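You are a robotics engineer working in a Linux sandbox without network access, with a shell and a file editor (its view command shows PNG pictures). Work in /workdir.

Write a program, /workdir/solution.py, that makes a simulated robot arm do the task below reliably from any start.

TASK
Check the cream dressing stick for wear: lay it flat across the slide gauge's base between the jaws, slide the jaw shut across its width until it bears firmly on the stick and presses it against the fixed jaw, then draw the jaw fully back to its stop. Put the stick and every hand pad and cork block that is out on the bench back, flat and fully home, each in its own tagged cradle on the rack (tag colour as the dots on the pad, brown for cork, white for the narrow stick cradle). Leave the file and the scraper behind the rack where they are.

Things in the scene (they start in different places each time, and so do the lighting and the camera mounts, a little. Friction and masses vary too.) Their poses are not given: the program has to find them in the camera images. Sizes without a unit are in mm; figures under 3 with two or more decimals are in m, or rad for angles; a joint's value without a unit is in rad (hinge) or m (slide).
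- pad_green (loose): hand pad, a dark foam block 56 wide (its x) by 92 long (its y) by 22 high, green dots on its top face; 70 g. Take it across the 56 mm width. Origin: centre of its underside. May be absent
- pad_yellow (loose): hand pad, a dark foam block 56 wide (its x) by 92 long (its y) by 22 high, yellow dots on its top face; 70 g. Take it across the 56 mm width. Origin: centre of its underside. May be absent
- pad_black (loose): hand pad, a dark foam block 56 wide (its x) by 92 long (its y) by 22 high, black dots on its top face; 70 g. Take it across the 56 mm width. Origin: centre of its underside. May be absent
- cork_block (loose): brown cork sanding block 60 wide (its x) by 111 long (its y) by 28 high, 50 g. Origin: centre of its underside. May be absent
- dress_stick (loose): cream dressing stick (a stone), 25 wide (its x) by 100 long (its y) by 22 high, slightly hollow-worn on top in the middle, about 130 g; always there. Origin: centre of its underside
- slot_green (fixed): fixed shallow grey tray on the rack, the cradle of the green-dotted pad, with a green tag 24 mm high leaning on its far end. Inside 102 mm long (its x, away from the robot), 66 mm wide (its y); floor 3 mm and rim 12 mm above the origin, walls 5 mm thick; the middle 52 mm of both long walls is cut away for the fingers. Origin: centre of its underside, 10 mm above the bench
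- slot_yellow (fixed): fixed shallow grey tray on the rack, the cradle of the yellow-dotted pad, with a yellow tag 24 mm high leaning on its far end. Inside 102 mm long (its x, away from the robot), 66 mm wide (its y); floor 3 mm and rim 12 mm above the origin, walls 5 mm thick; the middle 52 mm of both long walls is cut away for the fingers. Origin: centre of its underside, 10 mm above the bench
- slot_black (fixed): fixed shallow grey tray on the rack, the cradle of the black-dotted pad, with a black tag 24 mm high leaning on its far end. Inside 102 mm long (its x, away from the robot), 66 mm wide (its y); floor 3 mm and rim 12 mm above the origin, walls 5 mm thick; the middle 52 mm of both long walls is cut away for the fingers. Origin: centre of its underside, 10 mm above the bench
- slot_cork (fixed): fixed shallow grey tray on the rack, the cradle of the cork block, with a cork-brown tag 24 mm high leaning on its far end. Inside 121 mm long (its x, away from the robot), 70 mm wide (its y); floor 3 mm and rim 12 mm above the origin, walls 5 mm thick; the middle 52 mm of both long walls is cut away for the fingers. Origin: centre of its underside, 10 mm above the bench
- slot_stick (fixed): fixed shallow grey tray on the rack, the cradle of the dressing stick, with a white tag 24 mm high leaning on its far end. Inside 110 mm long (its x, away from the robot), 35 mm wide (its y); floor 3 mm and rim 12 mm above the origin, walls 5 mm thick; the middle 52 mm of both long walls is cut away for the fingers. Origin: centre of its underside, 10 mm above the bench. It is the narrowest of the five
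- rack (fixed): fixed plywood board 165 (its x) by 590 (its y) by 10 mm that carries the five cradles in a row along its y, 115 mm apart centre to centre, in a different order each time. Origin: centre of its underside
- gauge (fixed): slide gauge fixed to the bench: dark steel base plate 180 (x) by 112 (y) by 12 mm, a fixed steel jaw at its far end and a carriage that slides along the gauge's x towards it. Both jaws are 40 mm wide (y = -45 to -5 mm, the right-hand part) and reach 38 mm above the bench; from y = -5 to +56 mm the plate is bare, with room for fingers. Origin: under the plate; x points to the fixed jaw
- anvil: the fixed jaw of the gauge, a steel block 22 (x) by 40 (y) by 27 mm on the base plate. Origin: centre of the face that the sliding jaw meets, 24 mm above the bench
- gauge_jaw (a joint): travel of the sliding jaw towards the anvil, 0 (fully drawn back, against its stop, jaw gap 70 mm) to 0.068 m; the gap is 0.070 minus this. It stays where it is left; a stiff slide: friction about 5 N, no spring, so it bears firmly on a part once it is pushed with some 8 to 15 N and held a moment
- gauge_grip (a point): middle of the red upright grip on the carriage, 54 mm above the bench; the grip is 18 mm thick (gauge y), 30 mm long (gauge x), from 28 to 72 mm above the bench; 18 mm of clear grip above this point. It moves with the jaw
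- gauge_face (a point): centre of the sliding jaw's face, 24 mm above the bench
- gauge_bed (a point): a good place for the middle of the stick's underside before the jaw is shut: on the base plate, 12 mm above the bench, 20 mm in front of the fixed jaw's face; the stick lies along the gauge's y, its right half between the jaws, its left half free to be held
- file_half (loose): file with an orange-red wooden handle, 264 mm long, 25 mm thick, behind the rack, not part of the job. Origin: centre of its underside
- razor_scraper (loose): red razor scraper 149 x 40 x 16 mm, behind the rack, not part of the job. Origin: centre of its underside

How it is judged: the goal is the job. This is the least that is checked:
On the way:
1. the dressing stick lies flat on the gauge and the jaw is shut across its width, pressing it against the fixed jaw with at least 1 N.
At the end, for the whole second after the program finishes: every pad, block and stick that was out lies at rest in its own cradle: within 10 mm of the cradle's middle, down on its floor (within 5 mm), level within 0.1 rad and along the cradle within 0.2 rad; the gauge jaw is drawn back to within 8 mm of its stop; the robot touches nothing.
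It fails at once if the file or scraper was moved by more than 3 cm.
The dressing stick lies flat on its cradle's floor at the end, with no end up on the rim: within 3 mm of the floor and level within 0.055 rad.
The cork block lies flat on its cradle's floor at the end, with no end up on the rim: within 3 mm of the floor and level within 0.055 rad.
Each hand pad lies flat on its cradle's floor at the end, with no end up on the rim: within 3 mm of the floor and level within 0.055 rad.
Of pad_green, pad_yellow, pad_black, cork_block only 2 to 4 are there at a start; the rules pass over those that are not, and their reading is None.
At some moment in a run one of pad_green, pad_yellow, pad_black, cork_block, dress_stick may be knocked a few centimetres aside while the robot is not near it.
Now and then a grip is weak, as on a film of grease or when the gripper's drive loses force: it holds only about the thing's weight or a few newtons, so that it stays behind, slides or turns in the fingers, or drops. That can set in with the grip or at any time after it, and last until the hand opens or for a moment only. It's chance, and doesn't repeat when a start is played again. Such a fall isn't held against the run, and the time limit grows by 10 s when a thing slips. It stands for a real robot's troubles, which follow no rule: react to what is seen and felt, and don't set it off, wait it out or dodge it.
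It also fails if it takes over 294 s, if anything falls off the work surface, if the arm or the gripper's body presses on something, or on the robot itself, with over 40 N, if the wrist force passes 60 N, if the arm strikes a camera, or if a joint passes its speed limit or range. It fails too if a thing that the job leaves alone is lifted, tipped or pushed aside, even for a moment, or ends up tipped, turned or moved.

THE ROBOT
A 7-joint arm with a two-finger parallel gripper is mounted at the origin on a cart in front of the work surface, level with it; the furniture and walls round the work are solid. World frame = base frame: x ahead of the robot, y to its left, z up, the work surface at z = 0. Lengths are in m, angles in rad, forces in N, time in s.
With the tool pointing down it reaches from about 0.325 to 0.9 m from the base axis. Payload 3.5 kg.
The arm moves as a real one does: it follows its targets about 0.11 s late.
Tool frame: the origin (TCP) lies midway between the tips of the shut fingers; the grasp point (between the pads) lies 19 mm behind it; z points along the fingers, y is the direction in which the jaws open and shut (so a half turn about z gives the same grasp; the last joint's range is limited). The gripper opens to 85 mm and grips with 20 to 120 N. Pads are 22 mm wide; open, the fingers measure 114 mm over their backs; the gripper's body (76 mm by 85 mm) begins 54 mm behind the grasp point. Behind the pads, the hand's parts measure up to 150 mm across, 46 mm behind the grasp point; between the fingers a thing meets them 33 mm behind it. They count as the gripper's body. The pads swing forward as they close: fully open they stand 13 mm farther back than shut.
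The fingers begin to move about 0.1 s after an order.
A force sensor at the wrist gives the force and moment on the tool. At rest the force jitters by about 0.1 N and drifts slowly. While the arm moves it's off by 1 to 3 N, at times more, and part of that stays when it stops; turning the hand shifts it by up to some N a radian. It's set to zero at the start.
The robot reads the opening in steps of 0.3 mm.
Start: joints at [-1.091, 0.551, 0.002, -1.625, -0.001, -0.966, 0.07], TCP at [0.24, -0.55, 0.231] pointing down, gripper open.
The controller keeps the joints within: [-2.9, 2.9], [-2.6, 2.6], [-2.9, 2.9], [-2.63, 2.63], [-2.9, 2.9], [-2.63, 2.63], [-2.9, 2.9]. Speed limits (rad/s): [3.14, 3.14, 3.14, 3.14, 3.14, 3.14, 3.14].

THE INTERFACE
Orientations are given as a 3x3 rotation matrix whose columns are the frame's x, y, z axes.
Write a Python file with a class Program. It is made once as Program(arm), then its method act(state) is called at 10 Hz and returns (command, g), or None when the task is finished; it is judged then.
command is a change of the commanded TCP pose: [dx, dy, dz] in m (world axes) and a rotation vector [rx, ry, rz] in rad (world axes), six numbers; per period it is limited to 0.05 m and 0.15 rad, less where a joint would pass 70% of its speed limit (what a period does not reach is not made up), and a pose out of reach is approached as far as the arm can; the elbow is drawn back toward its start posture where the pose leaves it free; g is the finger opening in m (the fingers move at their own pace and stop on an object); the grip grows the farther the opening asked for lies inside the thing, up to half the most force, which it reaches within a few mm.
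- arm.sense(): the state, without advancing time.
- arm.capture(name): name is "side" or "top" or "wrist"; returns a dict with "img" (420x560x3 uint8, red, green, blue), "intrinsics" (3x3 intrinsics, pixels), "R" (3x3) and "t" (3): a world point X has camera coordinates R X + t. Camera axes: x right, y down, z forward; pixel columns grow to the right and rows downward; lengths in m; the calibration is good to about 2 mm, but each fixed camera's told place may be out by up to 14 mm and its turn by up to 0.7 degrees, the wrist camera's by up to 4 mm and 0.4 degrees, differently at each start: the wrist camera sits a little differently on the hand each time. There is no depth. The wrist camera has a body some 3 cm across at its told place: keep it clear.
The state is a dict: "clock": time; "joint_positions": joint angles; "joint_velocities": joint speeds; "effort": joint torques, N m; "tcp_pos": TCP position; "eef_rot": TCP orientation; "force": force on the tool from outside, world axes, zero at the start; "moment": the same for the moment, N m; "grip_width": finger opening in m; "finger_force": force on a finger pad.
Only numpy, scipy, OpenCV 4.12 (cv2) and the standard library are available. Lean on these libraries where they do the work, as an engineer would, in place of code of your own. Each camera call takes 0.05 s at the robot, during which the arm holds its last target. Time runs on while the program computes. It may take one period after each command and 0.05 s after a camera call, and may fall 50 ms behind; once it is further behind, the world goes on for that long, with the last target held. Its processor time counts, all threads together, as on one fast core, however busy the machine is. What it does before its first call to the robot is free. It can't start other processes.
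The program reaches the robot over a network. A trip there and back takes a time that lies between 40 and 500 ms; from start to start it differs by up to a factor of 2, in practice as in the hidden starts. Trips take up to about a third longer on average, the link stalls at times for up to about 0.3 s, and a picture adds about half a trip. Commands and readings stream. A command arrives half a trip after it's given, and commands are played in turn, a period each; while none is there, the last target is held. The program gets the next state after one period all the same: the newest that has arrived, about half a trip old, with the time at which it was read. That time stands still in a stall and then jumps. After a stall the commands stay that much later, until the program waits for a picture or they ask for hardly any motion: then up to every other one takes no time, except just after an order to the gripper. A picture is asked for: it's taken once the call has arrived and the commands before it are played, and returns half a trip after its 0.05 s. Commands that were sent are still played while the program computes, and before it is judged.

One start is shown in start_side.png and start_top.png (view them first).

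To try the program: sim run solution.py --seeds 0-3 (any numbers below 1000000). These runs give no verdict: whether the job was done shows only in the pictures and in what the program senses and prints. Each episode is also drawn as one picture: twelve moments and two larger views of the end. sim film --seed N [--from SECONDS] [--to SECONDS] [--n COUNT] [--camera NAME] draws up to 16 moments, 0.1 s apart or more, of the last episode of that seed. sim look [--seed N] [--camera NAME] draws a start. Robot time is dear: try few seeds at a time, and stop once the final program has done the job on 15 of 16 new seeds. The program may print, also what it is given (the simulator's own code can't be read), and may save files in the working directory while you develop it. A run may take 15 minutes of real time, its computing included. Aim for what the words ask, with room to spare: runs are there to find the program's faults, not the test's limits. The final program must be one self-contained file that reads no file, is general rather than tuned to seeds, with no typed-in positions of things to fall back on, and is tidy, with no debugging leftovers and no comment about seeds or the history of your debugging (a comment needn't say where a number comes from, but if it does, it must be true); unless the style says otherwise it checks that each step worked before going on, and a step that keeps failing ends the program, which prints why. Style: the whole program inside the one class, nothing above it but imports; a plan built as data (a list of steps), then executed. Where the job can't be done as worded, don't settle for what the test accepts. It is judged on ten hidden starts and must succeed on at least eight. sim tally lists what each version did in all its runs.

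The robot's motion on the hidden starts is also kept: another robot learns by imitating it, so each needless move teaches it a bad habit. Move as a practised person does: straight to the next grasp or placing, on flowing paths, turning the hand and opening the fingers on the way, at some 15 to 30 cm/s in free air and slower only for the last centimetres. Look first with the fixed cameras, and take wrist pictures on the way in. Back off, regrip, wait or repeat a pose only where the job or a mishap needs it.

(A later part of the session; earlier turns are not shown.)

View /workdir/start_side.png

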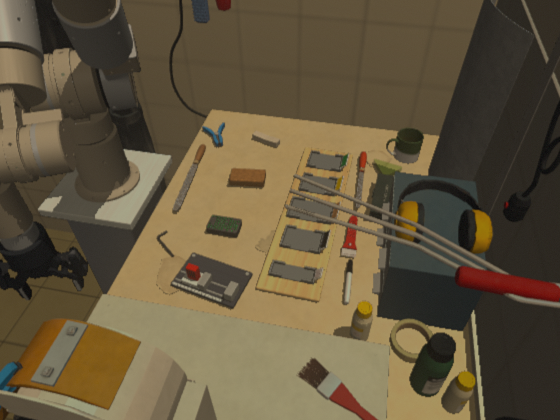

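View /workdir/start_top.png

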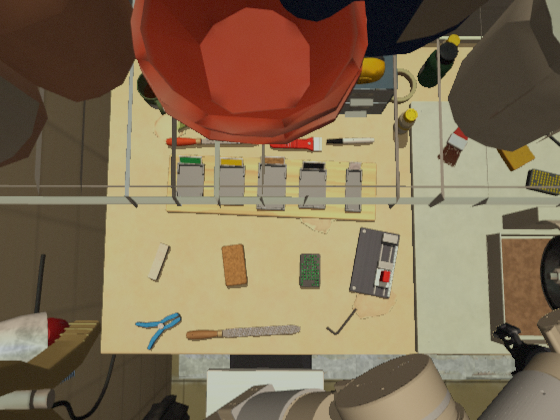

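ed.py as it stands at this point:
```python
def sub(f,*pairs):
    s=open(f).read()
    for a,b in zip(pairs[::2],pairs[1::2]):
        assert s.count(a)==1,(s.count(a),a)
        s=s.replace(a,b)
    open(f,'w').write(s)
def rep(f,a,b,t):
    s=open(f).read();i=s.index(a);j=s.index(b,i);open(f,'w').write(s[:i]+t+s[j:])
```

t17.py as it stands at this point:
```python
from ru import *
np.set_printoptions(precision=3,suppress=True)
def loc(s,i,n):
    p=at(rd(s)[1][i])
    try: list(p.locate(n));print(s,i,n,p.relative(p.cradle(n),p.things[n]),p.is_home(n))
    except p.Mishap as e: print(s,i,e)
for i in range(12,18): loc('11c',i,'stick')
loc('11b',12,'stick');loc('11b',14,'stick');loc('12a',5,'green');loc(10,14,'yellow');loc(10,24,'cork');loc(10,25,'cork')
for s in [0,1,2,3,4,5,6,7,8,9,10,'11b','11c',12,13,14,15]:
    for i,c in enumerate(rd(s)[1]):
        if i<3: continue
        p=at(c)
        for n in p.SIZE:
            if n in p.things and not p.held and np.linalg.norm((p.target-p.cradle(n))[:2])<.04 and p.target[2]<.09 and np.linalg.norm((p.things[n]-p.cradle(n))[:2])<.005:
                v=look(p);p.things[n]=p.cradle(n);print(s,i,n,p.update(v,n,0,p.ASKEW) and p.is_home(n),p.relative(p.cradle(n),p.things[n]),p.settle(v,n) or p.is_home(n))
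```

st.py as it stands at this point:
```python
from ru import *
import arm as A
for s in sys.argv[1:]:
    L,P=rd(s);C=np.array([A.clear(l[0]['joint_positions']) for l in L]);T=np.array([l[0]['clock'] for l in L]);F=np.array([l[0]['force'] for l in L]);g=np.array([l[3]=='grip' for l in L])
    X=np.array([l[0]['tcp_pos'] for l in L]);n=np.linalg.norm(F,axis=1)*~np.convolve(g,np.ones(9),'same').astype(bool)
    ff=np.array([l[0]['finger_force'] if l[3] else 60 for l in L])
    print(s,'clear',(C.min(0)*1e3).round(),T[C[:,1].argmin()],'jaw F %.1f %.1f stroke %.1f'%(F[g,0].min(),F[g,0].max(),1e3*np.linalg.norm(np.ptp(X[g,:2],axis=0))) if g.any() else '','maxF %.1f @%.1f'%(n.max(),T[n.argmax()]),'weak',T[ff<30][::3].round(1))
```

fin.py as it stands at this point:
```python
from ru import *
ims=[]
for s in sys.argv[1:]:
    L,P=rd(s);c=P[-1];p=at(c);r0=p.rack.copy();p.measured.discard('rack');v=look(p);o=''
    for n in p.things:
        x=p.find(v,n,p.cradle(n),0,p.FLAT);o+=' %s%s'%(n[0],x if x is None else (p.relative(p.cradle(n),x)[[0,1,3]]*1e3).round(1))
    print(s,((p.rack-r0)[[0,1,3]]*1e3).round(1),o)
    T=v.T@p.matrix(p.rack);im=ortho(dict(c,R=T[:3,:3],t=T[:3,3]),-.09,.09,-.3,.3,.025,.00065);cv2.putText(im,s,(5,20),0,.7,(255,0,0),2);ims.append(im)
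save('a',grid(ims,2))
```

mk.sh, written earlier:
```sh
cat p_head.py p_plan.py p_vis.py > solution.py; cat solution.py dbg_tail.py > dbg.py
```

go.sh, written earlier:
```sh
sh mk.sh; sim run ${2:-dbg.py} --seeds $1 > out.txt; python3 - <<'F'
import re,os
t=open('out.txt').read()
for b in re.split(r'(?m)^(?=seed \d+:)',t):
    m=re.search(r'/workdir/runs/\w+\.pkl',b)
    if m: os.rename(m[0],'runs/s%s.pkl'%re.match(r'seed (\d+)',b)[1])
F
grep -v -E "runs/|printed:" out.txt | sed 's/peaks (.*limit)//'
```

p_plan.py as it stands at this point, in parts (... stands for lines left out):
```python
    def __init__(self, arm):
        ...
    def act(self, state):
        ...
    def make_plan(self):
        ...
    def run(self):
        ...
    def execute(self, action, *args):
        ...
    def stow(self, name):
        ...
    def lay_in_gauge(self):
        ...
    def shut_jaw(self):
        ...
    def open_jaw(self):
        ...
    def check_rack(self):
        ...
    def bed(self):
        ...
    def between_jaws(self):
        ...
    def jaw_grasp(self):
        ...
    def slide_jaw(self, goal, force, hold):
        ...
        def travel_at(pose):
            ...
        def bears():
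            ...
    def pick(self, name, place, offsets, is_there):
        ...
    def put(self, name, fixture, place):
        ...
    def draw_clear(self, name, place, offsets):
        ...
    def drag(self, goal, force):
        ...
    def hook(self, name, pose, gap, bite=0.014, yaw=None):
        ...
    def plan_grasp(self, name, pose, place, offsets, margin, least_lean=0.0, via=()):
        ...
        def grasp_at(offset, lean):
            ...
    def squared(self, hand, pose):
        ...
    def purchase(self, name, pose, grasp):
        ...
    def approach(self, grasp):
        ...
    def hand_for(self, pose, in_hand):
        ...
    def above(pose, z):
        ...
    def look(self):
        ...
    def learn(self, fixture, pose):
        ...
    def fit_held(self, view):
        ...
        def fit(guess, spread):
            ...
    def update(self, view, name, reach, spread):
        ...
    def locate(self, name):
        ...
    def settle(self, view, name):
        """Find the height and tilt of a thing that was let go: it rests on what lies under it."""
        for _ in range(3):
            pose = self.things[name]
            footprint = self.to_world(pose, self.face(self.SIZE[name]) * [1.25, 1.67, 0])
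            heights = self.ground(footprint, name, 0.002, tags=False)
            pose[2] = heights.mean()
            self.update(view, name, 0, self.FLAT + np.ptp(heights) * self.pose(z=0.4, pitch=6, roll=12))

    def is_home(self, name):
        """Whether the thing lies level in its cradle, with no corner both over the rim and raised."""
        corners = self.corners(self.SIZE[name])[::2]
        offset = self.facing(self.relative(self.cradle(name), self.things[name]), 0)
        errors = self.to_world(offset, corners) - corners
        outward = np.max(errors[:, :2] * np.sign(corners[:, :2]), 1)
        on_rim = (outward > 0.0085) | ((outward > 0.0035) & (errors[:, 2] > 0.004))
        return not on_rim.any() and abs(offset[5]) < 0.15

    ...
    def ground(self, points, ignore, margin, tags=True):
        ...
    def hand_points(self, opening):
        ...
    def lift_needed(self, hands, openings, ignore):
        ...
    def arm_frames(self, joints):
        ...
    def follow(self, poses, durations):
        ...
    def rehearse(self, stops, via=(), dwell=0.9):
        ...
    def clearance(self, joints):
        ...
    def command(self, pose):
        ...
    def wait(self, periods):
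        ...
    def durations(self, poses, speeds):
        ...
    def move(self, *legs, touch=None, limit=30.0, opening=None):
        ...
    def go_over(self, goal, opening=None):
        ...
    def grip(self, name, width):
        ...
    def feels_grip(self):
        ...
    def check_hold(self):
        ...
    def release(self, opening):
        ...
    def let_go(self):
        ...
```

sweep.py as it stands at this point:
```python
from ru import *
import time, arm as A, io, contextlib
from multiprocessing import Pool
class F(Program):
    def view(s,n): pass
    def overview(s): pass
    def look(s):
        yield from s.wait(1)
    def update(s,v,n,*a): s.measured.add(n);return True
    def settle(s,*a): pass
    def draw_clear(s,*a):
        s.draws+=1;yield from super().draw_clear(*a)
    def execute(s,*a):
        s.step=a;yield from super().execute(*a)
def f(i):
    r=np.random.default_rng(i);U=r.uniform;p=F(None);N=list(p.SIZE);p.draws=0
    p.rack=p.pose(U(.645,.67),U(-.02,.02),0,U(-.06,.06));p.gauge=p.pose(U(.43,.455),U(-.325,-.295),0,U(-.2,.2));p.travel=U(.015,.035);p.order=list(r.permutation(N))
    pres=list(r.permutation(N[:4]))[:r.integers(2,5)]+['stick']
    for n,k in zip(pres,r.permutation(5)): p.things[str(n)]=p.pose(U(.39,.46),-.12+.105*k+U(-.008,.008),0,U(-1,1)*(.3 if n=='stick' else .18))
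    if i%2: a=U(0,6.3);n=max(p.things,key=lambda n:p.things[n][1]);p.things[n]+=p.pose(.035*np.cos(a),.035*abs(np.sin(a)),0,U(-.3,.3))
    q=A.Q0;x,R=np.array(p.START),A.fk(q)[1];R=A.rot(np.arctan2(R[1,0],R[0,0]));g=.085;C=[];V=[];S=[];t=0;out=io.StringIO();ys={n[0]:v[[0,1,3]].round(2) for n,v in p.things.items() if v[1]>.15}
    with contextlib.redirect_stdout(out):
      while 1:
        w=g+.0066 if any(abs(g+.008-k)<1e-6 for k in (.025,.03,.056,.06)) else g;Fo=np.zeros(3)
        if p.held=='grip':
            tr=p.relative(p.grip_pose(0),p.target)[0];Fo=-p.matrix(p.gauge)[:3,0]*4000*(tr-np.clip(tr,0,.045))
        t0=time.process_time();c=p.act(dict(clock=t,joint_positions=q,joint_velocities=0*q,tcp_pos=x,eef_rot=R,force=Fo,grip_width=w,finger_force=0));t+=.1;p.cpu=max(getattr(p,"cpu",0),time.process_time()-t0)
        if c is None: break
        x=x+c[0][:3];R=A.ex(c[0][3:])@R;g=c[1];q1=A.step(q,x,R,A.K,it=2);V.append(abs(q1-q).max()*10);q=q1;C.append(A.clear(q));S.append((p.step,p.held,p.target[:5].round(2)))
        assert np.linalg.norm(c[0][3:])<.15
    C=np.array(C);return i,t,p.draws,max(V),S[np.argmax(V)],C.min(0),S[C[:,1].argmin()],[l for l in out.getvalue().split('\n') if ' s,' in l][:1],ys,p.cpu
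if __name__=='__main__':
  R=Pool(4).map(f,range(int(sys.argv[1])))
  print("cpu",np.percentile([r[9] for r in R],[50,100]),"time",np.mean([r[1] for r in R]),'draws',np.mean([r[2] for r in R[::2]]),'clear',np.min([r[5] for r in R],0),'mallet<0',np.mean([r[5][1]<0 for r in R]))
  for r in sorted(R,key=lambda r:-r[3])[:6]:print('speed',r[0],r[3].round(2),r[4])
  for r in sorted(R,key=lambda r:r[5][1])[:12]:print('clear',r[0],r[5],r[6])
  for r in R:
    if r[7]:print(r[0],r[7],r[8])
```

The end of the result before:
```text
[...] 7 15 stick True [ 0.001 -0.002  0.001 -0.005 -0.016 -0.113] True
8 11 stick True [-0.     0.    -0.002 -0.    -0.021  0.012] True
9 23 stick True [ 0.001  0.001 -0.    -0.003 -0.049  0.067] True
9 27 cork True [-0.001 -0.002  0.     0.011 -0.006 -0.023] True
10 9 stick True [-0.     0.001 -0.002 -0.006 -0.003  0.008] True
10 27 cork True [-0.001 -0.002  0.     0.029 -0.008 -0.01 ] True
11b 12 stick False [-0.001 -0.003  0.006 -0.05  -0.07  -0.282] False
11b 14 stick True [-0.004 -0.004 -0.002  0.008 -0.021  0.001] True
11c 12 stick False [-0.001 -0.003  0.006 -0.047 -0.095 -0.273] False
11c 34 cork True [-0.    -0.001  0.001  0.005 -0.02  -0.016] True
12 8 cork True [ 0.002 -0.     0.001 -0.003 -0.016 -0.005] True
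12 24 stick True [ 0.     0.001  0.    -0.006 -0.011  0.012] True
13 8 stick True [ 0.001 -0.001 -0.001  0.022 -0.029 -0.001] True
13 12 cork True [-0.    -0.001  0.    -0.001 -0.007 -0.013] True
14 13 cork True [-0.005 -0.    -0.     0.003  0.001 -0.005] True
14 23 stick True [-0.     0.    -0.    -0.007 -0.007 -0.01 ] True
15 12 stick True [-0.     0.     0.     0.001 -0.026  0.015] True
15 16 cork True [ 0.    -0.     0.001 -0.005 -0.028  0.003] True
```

```bash
cd /workdir && export OMP_NUM_THREADS=1; cat > e10.py <<'E'
from ed import *
f='p_plan.py'
sub(f,'''self.pose(z=0.4, pitch=6, roll=12))
''','''self.pose(z=0.4, pitch=6, roll=12))
            pose = self.things[name]
            if pose[2] > heights.max() + 0.004:    # it only looks nearer: sink it along the line of sight
                ray = pose[:3] + [0, 0, self.SIZE[name][2]] - view.eye
                self.things[name] = self.pose(*pose[:3] + ray * (heights.max() - pose[2]) / ray[2], pose[3])
''','and abs(offset[5]) < 0.15','and offset[2] < 0.006 and abs(offset[5]) < 0.15')
E
python3 e10.py; sh mk.sh; python3 t17.py >o.txt; head -12 o.txt; tail -n +13 o.txt| grep False; sed -i 's/finger_force=0))/finger_force=60*(w>g)))/' sweep.py; python3 sweep.py 80 | cut -c1-220;  sh go.sh 11,16,17,18 inj.py; python3 st.py 11 16 17 18; python3 fin.py 11 16 17 18
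```

View /workdir/pics/a.png

```text
11c 12 stick [-0.001 -0.002  0.009 -0.058  0.     0.   ] False
11c 13 stick [ 0.015 -0.001  0.009 -0.038  0.     0.   ] False
11c 14 stick [ 0.001 -0.002  0.009 -0.058  0.     0.   ] False
11c 15 stick [ 0.015 -0.001  0.009 -0.037  0.     0.   ] False
11c 16 stick [-0.001 -0.005  0.005 -0.031 -0.093 -0.269] False
11c 17 stick [-0.001  0.003  0.003 -0.026 -0.013  0.327] False
11b 12 stick [-0.001 -0.003  0.009 -0.062  0.     0.   ] False
11b 14 stick [-0.004 -0.004 -0.002  0.009 -0.023 -0.008] True
12a 5 green [-0.068 -0.115  0.002  0.048 -0.45  -0.012] False
10 14 yellow [-0.076  0.078  0.006 -0.03  -0.435  0.005] False
10 24 cork [-0.037 -0.011  0.01  -0.007  0.076 -0.061] False
10 25 cork [-0.036 -0.011  0.009 -0.005  0.089 -0.072] False
2 18 yellow False [-0.001 -0.001  0.008  0.173  0.003 -0.014] False
2 19 yellow False [ 0.002 -0.001  0.008  0.176  0.006 -0.012] False
3 14 cork False [ 0.    -0.002  0.01   0.171  0.007  0.002] False
3 15 cork False [ 0.001 -0.002  0.01   0.174  0.013 -0.001] False
4 21 black False [ 0.007  0.001 -0.001  0.098  0.009 -0.006] False
11b 12 stick False [-0.001 -0.003  0.006 -0.05  -0.07  -0.282] False
11c 12 stick False [-0.001 -0.003  0.006 -0.047 -0.095 -0.273] False
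cpu [0.148  0.4709] time 42.63375000000034 draws 0.0 clear [0.0925 0.0109 0.0666 0.069 ] mallet<0 0.0
speed 25 0.96 (('lay_in_gauge',), 'stick', array([ 0.47, -0.29,  0.06, -1.52,  0.  ]))
speed 46 0.95 (('lay_in_gauge',), 'stick', array([ 0.48, -0.27,  0.06, -1.59,  0.  ]))
speed 20 0.95 (('lay_in_gauge',), 'stick', array([ 0.48, -0.28,  0.06, -1.55,  0.  ]))
speed 73 0.89 (('lay_in_gauge',), 'stick', array([ 0.49, -0.28,  0.06, -1.55,  0.  ]))
speed 78 0.89 (('lay_in_gauge',), 'stick', array([ 0.48, -0.28,  0.06, -1.4 ,  0.  ]))
speed 47 0.89 (('lay_in_gauge',), 'stick', array([ 0.47, -0.26,  0.06, -1.44,  0.  ]))
clear 33 [0.0946 0.0109 0.0671 0.0728] (('stow', 'cork'), 'cork', array([0.64, 0.23, 0.06, 0.05, 0.3 ]))
clear 40 [0.0946 0.0115 0.0666 0.0691] (('stow', 'yellow'), 'yellow', array([0.65, 0.24, 0.06, 0.05, 0.3 ]))
clear 71 [0.096  0.0128 0.0689 0.0781] (('stow', 'cork'), 'cork', array([0.64, 0.23, 0.06, 0.03, 0.3 ]))
clear 62 [0.0956 0.0132 0.0676 0.0692] (('stow', 'cork'), 'cork', array([0.65, 0.24, 0.06, 0.03, 0.3 ]))
clear 3 [0.0971 0.0135 0.071  0.0901] (('stow', 'yellow'), 'yellow', array([0.64, 0.22, 0.06, 0.04, 0.3 ]))
clear 42 [0.0973 0.014  0.0703 0.0815] (('stow', 'green'), 'green', array([0.65, 0.23, 0.06, 0.04, 0.3 ]))
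clear 6 [0.0991 0.0153 0.0731 0.0905] (('stow', 'yellow'), 'yellow', array([ 0.66,  0.22,  0.06, -0.02,  0.3 ]))
clear 38 [0.0925 0.0157 0.0891 0.1599] (('stow', 'yellow'), 'yellow', array([0.65, 0.1 , 0.06, 0.03, 0.  ]))
clear 29 [0.0985 0.0162 0.072  0.0824] (('stow', 'black'), 'black', array([0.64, 0.23, 0.06, 0.  , 0.3 ]))
clear 53 [0.0985 0.0167 0.0714 0.0764] (('stow', 'green'), 'green', array([ 0.65,  0.24,  0.06, -0.02,  0.3 ]))
clear 76 [0.1019 0.018  0.0875 0.153 ] (('stow', 'cork'), 'cork', array([0.66, 0.13, 0.06, 0.02, 0.15]))
clear 14 [0.1008 0.0184 0.0745 0.0862] (('stow', 'black'), 'black', array([0.66, 0.22, 0.06, 0.02, 0.3 ]))
0 ['6.4 s, stow black: the rack is not in sight'] {'c': array([ 0.41,  0.3 , -0.17]), 'y': array([0.43, 0.19, 0.18])}
1 ['6.3 s, stow cork: the rack is not in sight'] {'y': array([ 0.4 ,  0.19, -0.11]), 's': array([0.46, 0.33, 0.15])}
2 ['6.3 s, stow cork: the rack is not in sight'] {'g': array([0.42, 0.2 , 0.17]), 's': array([0.41, 0.3 , 0.23])}
3 ['7.0 s, stow yellow: the rack is not in sight'] {'g': array([ 0.39,  0.2 , -0.07]), 's': array([0.38, 0.31, 0.22])}
4 ['6.4 s, stow cork: the rack is not in sight'] {'y': array([0.46, 0.19, 0.04])}
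5 ['6.7 s, stow green: the rack is not in sight'] {'s': array([ 0.39,  0.34, -0.04])}
6 ['7.0 s, stow yellow: the rack is not in sight'] {'s': array([ 0.43,  0.19, -0.19])}
7 ['6.5 s, stow cork: the rack is not in sight'] {'g': array([ 0.43,  0.2 , -0.1 ]), 's': array([ 0.44,  0.31, -0.26])}
8 ['6.4 s, stow black: the rack is not in sight'] {'s': array([ 0.4 ,  0.3 , -0.13])}
9 ['7.1 s, stow black: the rack is not in sight'] {'y': array([ 0.49,  0.32, -0.14]), 'g': array([0.46, 0.2 , 0.15])}
10 ['6.6 s, stow green: the rack is not in sight'] {'c': array([ 0.4 ,  0.31, -0.1 ]), 's': array([0.45, 0.19, 0.28])}
11 ['6.5 s, lay_in_gauge: the gauge is not in sight'] {'y': array([ 0.41,  0.32, -0.04])}
12 ['6.9 s, stow cork: the rack is not in sight'] {'y': array([ 0.41,  0.3 , -0.02]), 's': array([0.4 , 0.2 , 0.27])}
13 ['6.4 s, lay_in_gauge: the gauge is not in sight'] {'g': array([ 0.42,  0.2 , -0.14]), 'y': array([0.42, 0.33, 0.29])}
14 ['7.1 s, stow black: the rack is not in sight'] {'c': array([ 0.44,  0.31, -0.07])}
15 ['6.7 s, stow black: the rack is not in sight'] {'y': array([0.46, 0.33, 0.33]), 's': array([0.44, 0.19, 0.05])}
16 ['7.3 s, lay_in_gauge: the gauge is not in sight'] {'g': array([ 0.4 ,  0.19, -0.08])}
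17 ['6.4 s, stow black: the rack is not in sight'] {'y': array([0.45, 0.19, 0.02]), 's': array([0.39, 0.33, 0.01])}
18 ['6.8 s, stow yellow: the rack is not in sight'] {'c': array([ 0.43,  0.3 , -0.13]), 'g': array([ 0.43,  0.2 , -0.18])}
19 ['7.2 s, stow black: the rack is not in sight'] {'g': array([0.4 , 0.33, 0.18]), 'c': array([0.42, 0.2 , 0.01])}
20 ['6.9 s, lay_in_gauge: the gauge is not in sight'] {'b': array([ 0.39,  0.3 , -0.15])}
21 ['6.5 s, stow black: the rack is not in sight'] {'g': array([0.43, 0.33, 0.19]), 's': array([0.42, 0.19, 0.17])}
22 ['6.7 s, lay_in_gauge: the gauge is not in sight'] {'c': array([ 0.45,  0.19, -0.14]), 'y': array([0.4 , 0.29, 0.  ])}
23 ['6.8 s, stow yellow: the rack is not in sight'] {'b': array([0.43, 0.2 , 0.04]), 'g': array([0.4 , 0.33, 0.32])}
24 ['6.4 s, stow green: the rack is not in sight'] {'c': array([0.42, 0.19, 0.05])}
25 ['6.7 s, lay_in_gauge: the gauge is not in sight'] {'y': array([0.42, 0.33, 0.09]), 'c': array([0.43, 0.2 , 0.04])}
26 ['6.4 s, stow black: the rack is not in sight'] {'y': array([0.45, 0.3 , 0.15]), 'g': array([ 0.46,  0.2 , -0.12])}
27 ['6.4 s, stow black: the rack is not in sight'] {'y': array([0.44, 0.22, 0.33])}
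28 ['6.8 s, stow cork: the rack is not in sight'] {}
29 ['7.1 s, stow black: the rack is not in sight'] {}
30 ['6.3 s, stow black: the rack is not in sight'] {'c': array([0.44, 0.3 , 0.09]), 's': array([ 0.46,  0.19, -0.11])}
31 ['6.5 s, stow yellow: the rack is not in sight'] {'c': array([0.41, 0.33, 0.14]), 'g': array([0.45, 0.2 , 0.05])}
32 ['6.9 s, lay_in_gauge: the gauge is not in sight'] {'y': array([ 0.42,  0.2 , -0.03])}
33 ['7.0 s, stow cork: the rack is not in sight'] {'s': array([0.41, 0.22, 0.52])}
34 ['6.8 s, stow black: the rack is not in sight'] {'y': array([ 0.45,  0.19, -0.04]), 'g': array([ 0.45,  0.29, -0.07])}
35 ['6.7 s, stow green: the rack is not in sight'] {'c': array([0.42, 0.19, 0.13]), 's': array([0.42, 0.34, 0.02])}
36 ['6.6 s, lay_in_gauge: the gauge is not in sight'] {'b': array([ 0.41,  0.19, -0.11]), 'y': array([ 0.45,  0.3 , -0.17])}
37 ['6.4 s, stow black: the rack is not in sight'] {'g': array([ 0.44,  0.19, -0.08]), 'c': array([ 0.49,  0.33, -0.26])}
38 ['6.6 s, stow yellow: the rack is not in sight'] {'g': array([ 0.42,  0.2 , -0.04])}
39 ['6.4 s, stow black: the rack is not in sight'] {'y': array([0.39, 0.33, 0.17]), 's': array([ 0.44,  0.2 , -0.2 ])}
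40 ['7.1 s, stow yellow: the rack is not in sight'] {}
41 ['6.4 s, stow yellow: the rack is not in sight'] {'c': array([0.45, 0.34, 0.39])}
42 ['7.0 s, stow green: the rack is not in sight'] {'b': array([0.45, 0.2 , 0.09]), 's': array([0.41, 0.31, 0.24])}
43 ['7.1 s, stow yellow: the rack is not in sight'] {'b': array([ 0.48,  0.2 , -0.28])}
44 ['6.4 s, stow green: the rack is not in sight'] {'y': array([0.44, 0.29, 0.11])}
45 ['6.5 s, stow cork: the rack is not in sight'] {'g': array([0.42, 0.33, 0.14]), 's': array([ 0.42,  0.19, -0.24])}
46 ['6.9 s, lay_in_gauge: the gauge is not in sight'] {'c': array([0.41, 0.19, 0.12]), 'y': array([0.39, 0.29, 0.05])}
47 ['7.0 s, lay_in_gauge: the gauge is not in sight'] {'g': array([ 0.43,  0.19, -0.07]), 'c': array([0.42, 0.33, 0.05])}
48 ['6.5 s, lay_in_gauge: the gauge is not in sight'] {'b': array([0.44, 0.2 , 0.09]), 'c': array([0.41, 0.29, 0.09])}
49 ['6.2 s, stow yellow: the rack is not in sight'] {'g': array([ 0.43,  0.19, -0.13]), 's': array([ 0.44,  0.32, -0.19])}
50 ['6.4 s, stow green: the rack is not in sight'] {'s': array([ 0.39,  0.19, -0.15])}
51 ['6.7 s, stow black: the rack is not in sight'] {'c': array([0.43, 0.2 , 0.04]), 'g': array([ 0.37,  0.3 , -0.23])}
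52 ['7.1 s, stow yellow: the rack is not in sight'] {'g': array([ 0.44,  0.29, -0.  ])}
53 ['7.1 s, stow green: the rack is not in sight'] {'s': array([0.42, 0.21, 0.3 ])}
54 ['6.3 s, stow black: the rack is not in sight'] {'s': array([0.41, 0.3 , 0.27])}
55 ['6.8 s, stow cork: the rack is not in sight'] {'g': array([ 0.43,  0.2 , -0.05]), 's': array([ 0.36,  0.31, -0.14])}
56 ['6.4 s, stow green: the rack is not in sight'] {'b': array([0.4 , 0.19, 0.08])}
57 ['6.6 s, stow black: the rack is not in sight'] {'c': array([0.47, 0.22, 0.25])}
58 ['6.7 s, stow green: the rack is not in sight'] {'c': array([0.43, 0.29, 0.07]), 's': array([0.4 , 0.19, 0.21])}
59 ['6.7 s, stow green: the rack is not in sight'] {'y': array([0.4, 0.2, 0.1]), 's': array([0.41, 0.32, 0.  ])}
60 ['6.4 s, stow yellow: the rack is not in sight'] {'s': array([ 0.41,  0.2 , -0.3 ])}
61 ['6.7 s, stow green: the rack is not in sight'] {'b': array([0.46, 0.2 , 0.07]), 's': array([ 0.39,  0.34, -0.28])}
62 ['7.0 s, stow cork: the rack is not in sight'] {'g': array([0.43, 0.19, 0.12]), 's': array([ 0.43,  0.3 , -0.04])}
63 ['6.8 s, stow green: the rack is not in sight'] {'c': array([ 0.41,  0.31, -0.05]), 's': array([0.41, 0.19, 0.29])}
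64 ['7.2 s, lay_in_gauge: the gauge is not in sight'] {'b': array([0.43, 0.3 , 0.1 ]), 'g': array([0.44, 0.2 , 0.02])}
65 ['6.4 s, stow black: the rack is not in sight'] {}
66 ['6.5 s, stow cork: the rack is not in sight'] {'g': array([ 0.41,  0.3 , -0.13]), 's': array([ 0.44,  0.2 , -0.16])}
67 ['6.8 s, stow yellow: the rack is not in sight'] {'b': array([ 0.39,  0.22, -0.26])}
68 ['6.7 s, stow cork: the rack is not in sight'] {'b': array([ 0.41,  0.19, -0.03]), 's': array([ 0.41,  0.29, -0.06])}
69 ['7.1 s, lay_in_gauge: the gauge is not in sight'] {'y': array([0.39, 0.2 , 0.12]), 'g': array([0.43, 0.34, 0.08])}
70 ['7.2 s, stow green: the rack is not in sight'] {'b': array([ 0.4 ,  0.19, -0.15]), 's': array([ 0.4 ,  0.3 , -0.03])}
71 ['7.0 s, stow cork: the rack is not in sight'] {'s': array([0.38, 0.31, 0.39])}
72 ['7.1 s, lay_in_gauge: the gauge is not in sight'] {'y': array([0.43, 0.2 , 0.01]), 'b': array([0.45, 0.29, 0.17])}
73 ['6.8 s, lay_in_gauge: the gauge is not in sight'] {'y': array([ 0.44,  0.22, -0.03])}
74 ['6.4 s, stow cork: the rack is not in sight'] {'y': array([ 0.45,  0.29, -0.11]), 's': array([0.41, 0.2 , 0.07])}
75 ['6.8 s, stow yellow: the rack is not in sight'] {'s': array([ 0.43,  0.34, -0.22])}
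76 ['6.8 s, stow cork: the rack is not in sight'] {}
77 ['7.1 s, stow black: the rack is not in sight'] {'y': array([ 0.45,  0.19, -0.06]), 'c': array([ 0.39,  0.32, -0.44])}
78 ['6.6 s, lay_in_gauge: the gauge is not in sight'] {'g': array([ 0.46,  0.3 , -0.08]), 'y': array([0.43, 0.19, 0.05])}
79 ['7.0 s, lay_in_gauge: the gauge is not in sight'] {'c': array([ 0.39,  0.2 , -0.16]), 'b': array([0.42, 0.31, 0.2 ])}
seed 11: ran (96.37 s, 2.13 s of it while the program computed)
  : {'wrist_N': 38.61, 'joint_speed': 0.37}
      inject green 7.6 [0.66 0.11 0.04]
      inject stick 14.1 [ 0.47 -0.26  0.06]
    14.6 s, lay_in_gauge: it slipped from the fingers
    The jaw bears on the stick at a gap of about 25 mm.
      inject stick 31.2 [ 0.63 -0.12  0.06]
    31.7 s, stow stick: it slipped from the fingers
    38.6 s, stow stick: it is not fully home
      inject yellow 50.9 [ 0.59 -0.17  0.06]
    51.4 s, stow yellow: it slipped from the fingers
      inject black 71.9 [0.65 0.   0.02]
      inject cork 83.8 [0.62 0.22 0.06]
    84.3 s, stow cork: it slipped from the fingers
    Done: the stick is gauged and everything is in its cradle.
seed 16: ran (67.1 s, 1.42 s of it while the program computed)
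  : {'wrist_N': 18.94, 'joint_speed': 0.35}
    The jaw bears on the stick at a gap of about 25 mm.
      inject stick 20.4 [ 0.65 -0.    0.02]
      inject green 33.7 [0.53 0.06 0.06]
    34.2 s, stow green: it slipped from the fingers
      inject yellow 54.9 [ 0.52 -0.03  0.06]
    55.4 s, stow yellow: it slipped from the fingers
    Done: the stick is gauged and everything is in its cradle.
seed 17: ran (73.28 s, 1.76 s of it while the program computed)
  : {'wrist_N': 18.09, 'joint_speed': 0.43}
      inject yellow 5.9 [ 0.6  -0.13  0.06]
    6.5 s, stow yellow: it slipped from the fingers
      inject stick 31.5 [ 0.46 -0.22  0.06]
    32.0 s, lay_in_gauge: it slipped from the fingers
      inject stick 36.1 [ 0.48 -0.31  0.06]
    The jaw bears on the stick at a gap of about 25 mm.
      inject cork 62.9 [ 0.64 -0.23  0.06]
    63.5 s, stow cork: it slipped from the fingers
    Done: the stick is gauged and everything is in its cradle.
seed 18: stopped at 19.02 s: the force at the wrist passed 60 N (19.02 s, 0.72 s of it while the program computed)
  : {'wrist_N': 61.11, 'joint_speed': 0.21}
      inject cork 5.9 [ 0.47 -0.04  0.06]
    6.4 s, stow cork: it slipped from the fingers
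    10.4 s, stow cork: the hand struck something
    14.9 s, stow cork: the hand struck something
seed 11 drawn, picture: /workdir/pics/film_55_11.png
seed 16 drawn, picture: /workdir/pics/film_55_16.png
seed 17 drawn, picture: /workdir/pics/film_55_17.png
seed 18 drawn, picture: /workdir/pics/film_55_18.png
4 run
11 clear [82. -2. 64. 90.] 85.5417 jaw F -13.2 8.3 stroke 45.2 maxF 39.7 @37.3 weak [ 7.8 14.5 51.1 72.1 84.2]
16 clear [ 94.   9.  75. 137.] 33.3333 jaw F -15.2 6.7 stroke 45.2 maxF 10.4 @17.6 weak [20.6 34.1 55.3]
17 clear [ 87.   2.  76. 150.] 30.0667 jaw F -13.6 7.9 stroke 45.3 maxF 16.3 @16.8 weak [ 6.2 31.7 36.3 63.1]
18 clear [127.  48. 123. 196.] 18.95  maxF 64.4 @18.9 weak [ 6.1 10.6 10.9 15.2]
11 [ 0.4 -1.3  1.3]  c[ 1.7 -2.2 26.9] g[ 2.5 -3.5 -6. ] y[ 1.2 -4.2  4.8] b[-1.3 -0.3 -1.8] s[  0.6  -2.6 -30.3]
16 [-1.9 -0.8  0.4]  c[ 1.5 -0.9 -1.6] g[ 1.9 -0.4 -1.5] y[ 0.2 -0.4  7.2] s[-1.3  0.5  6.6]
17 [-2.  -0.9  0.6]  c[-0.2 -2.3 -5.6] y[ 0.7 -0.2 -5.7] b[ 0.  -0.3  2.9] s[0.1 0.5 3.7]
18 [-0.  -0.   0.7]  cNone gNone yNone sNone
```

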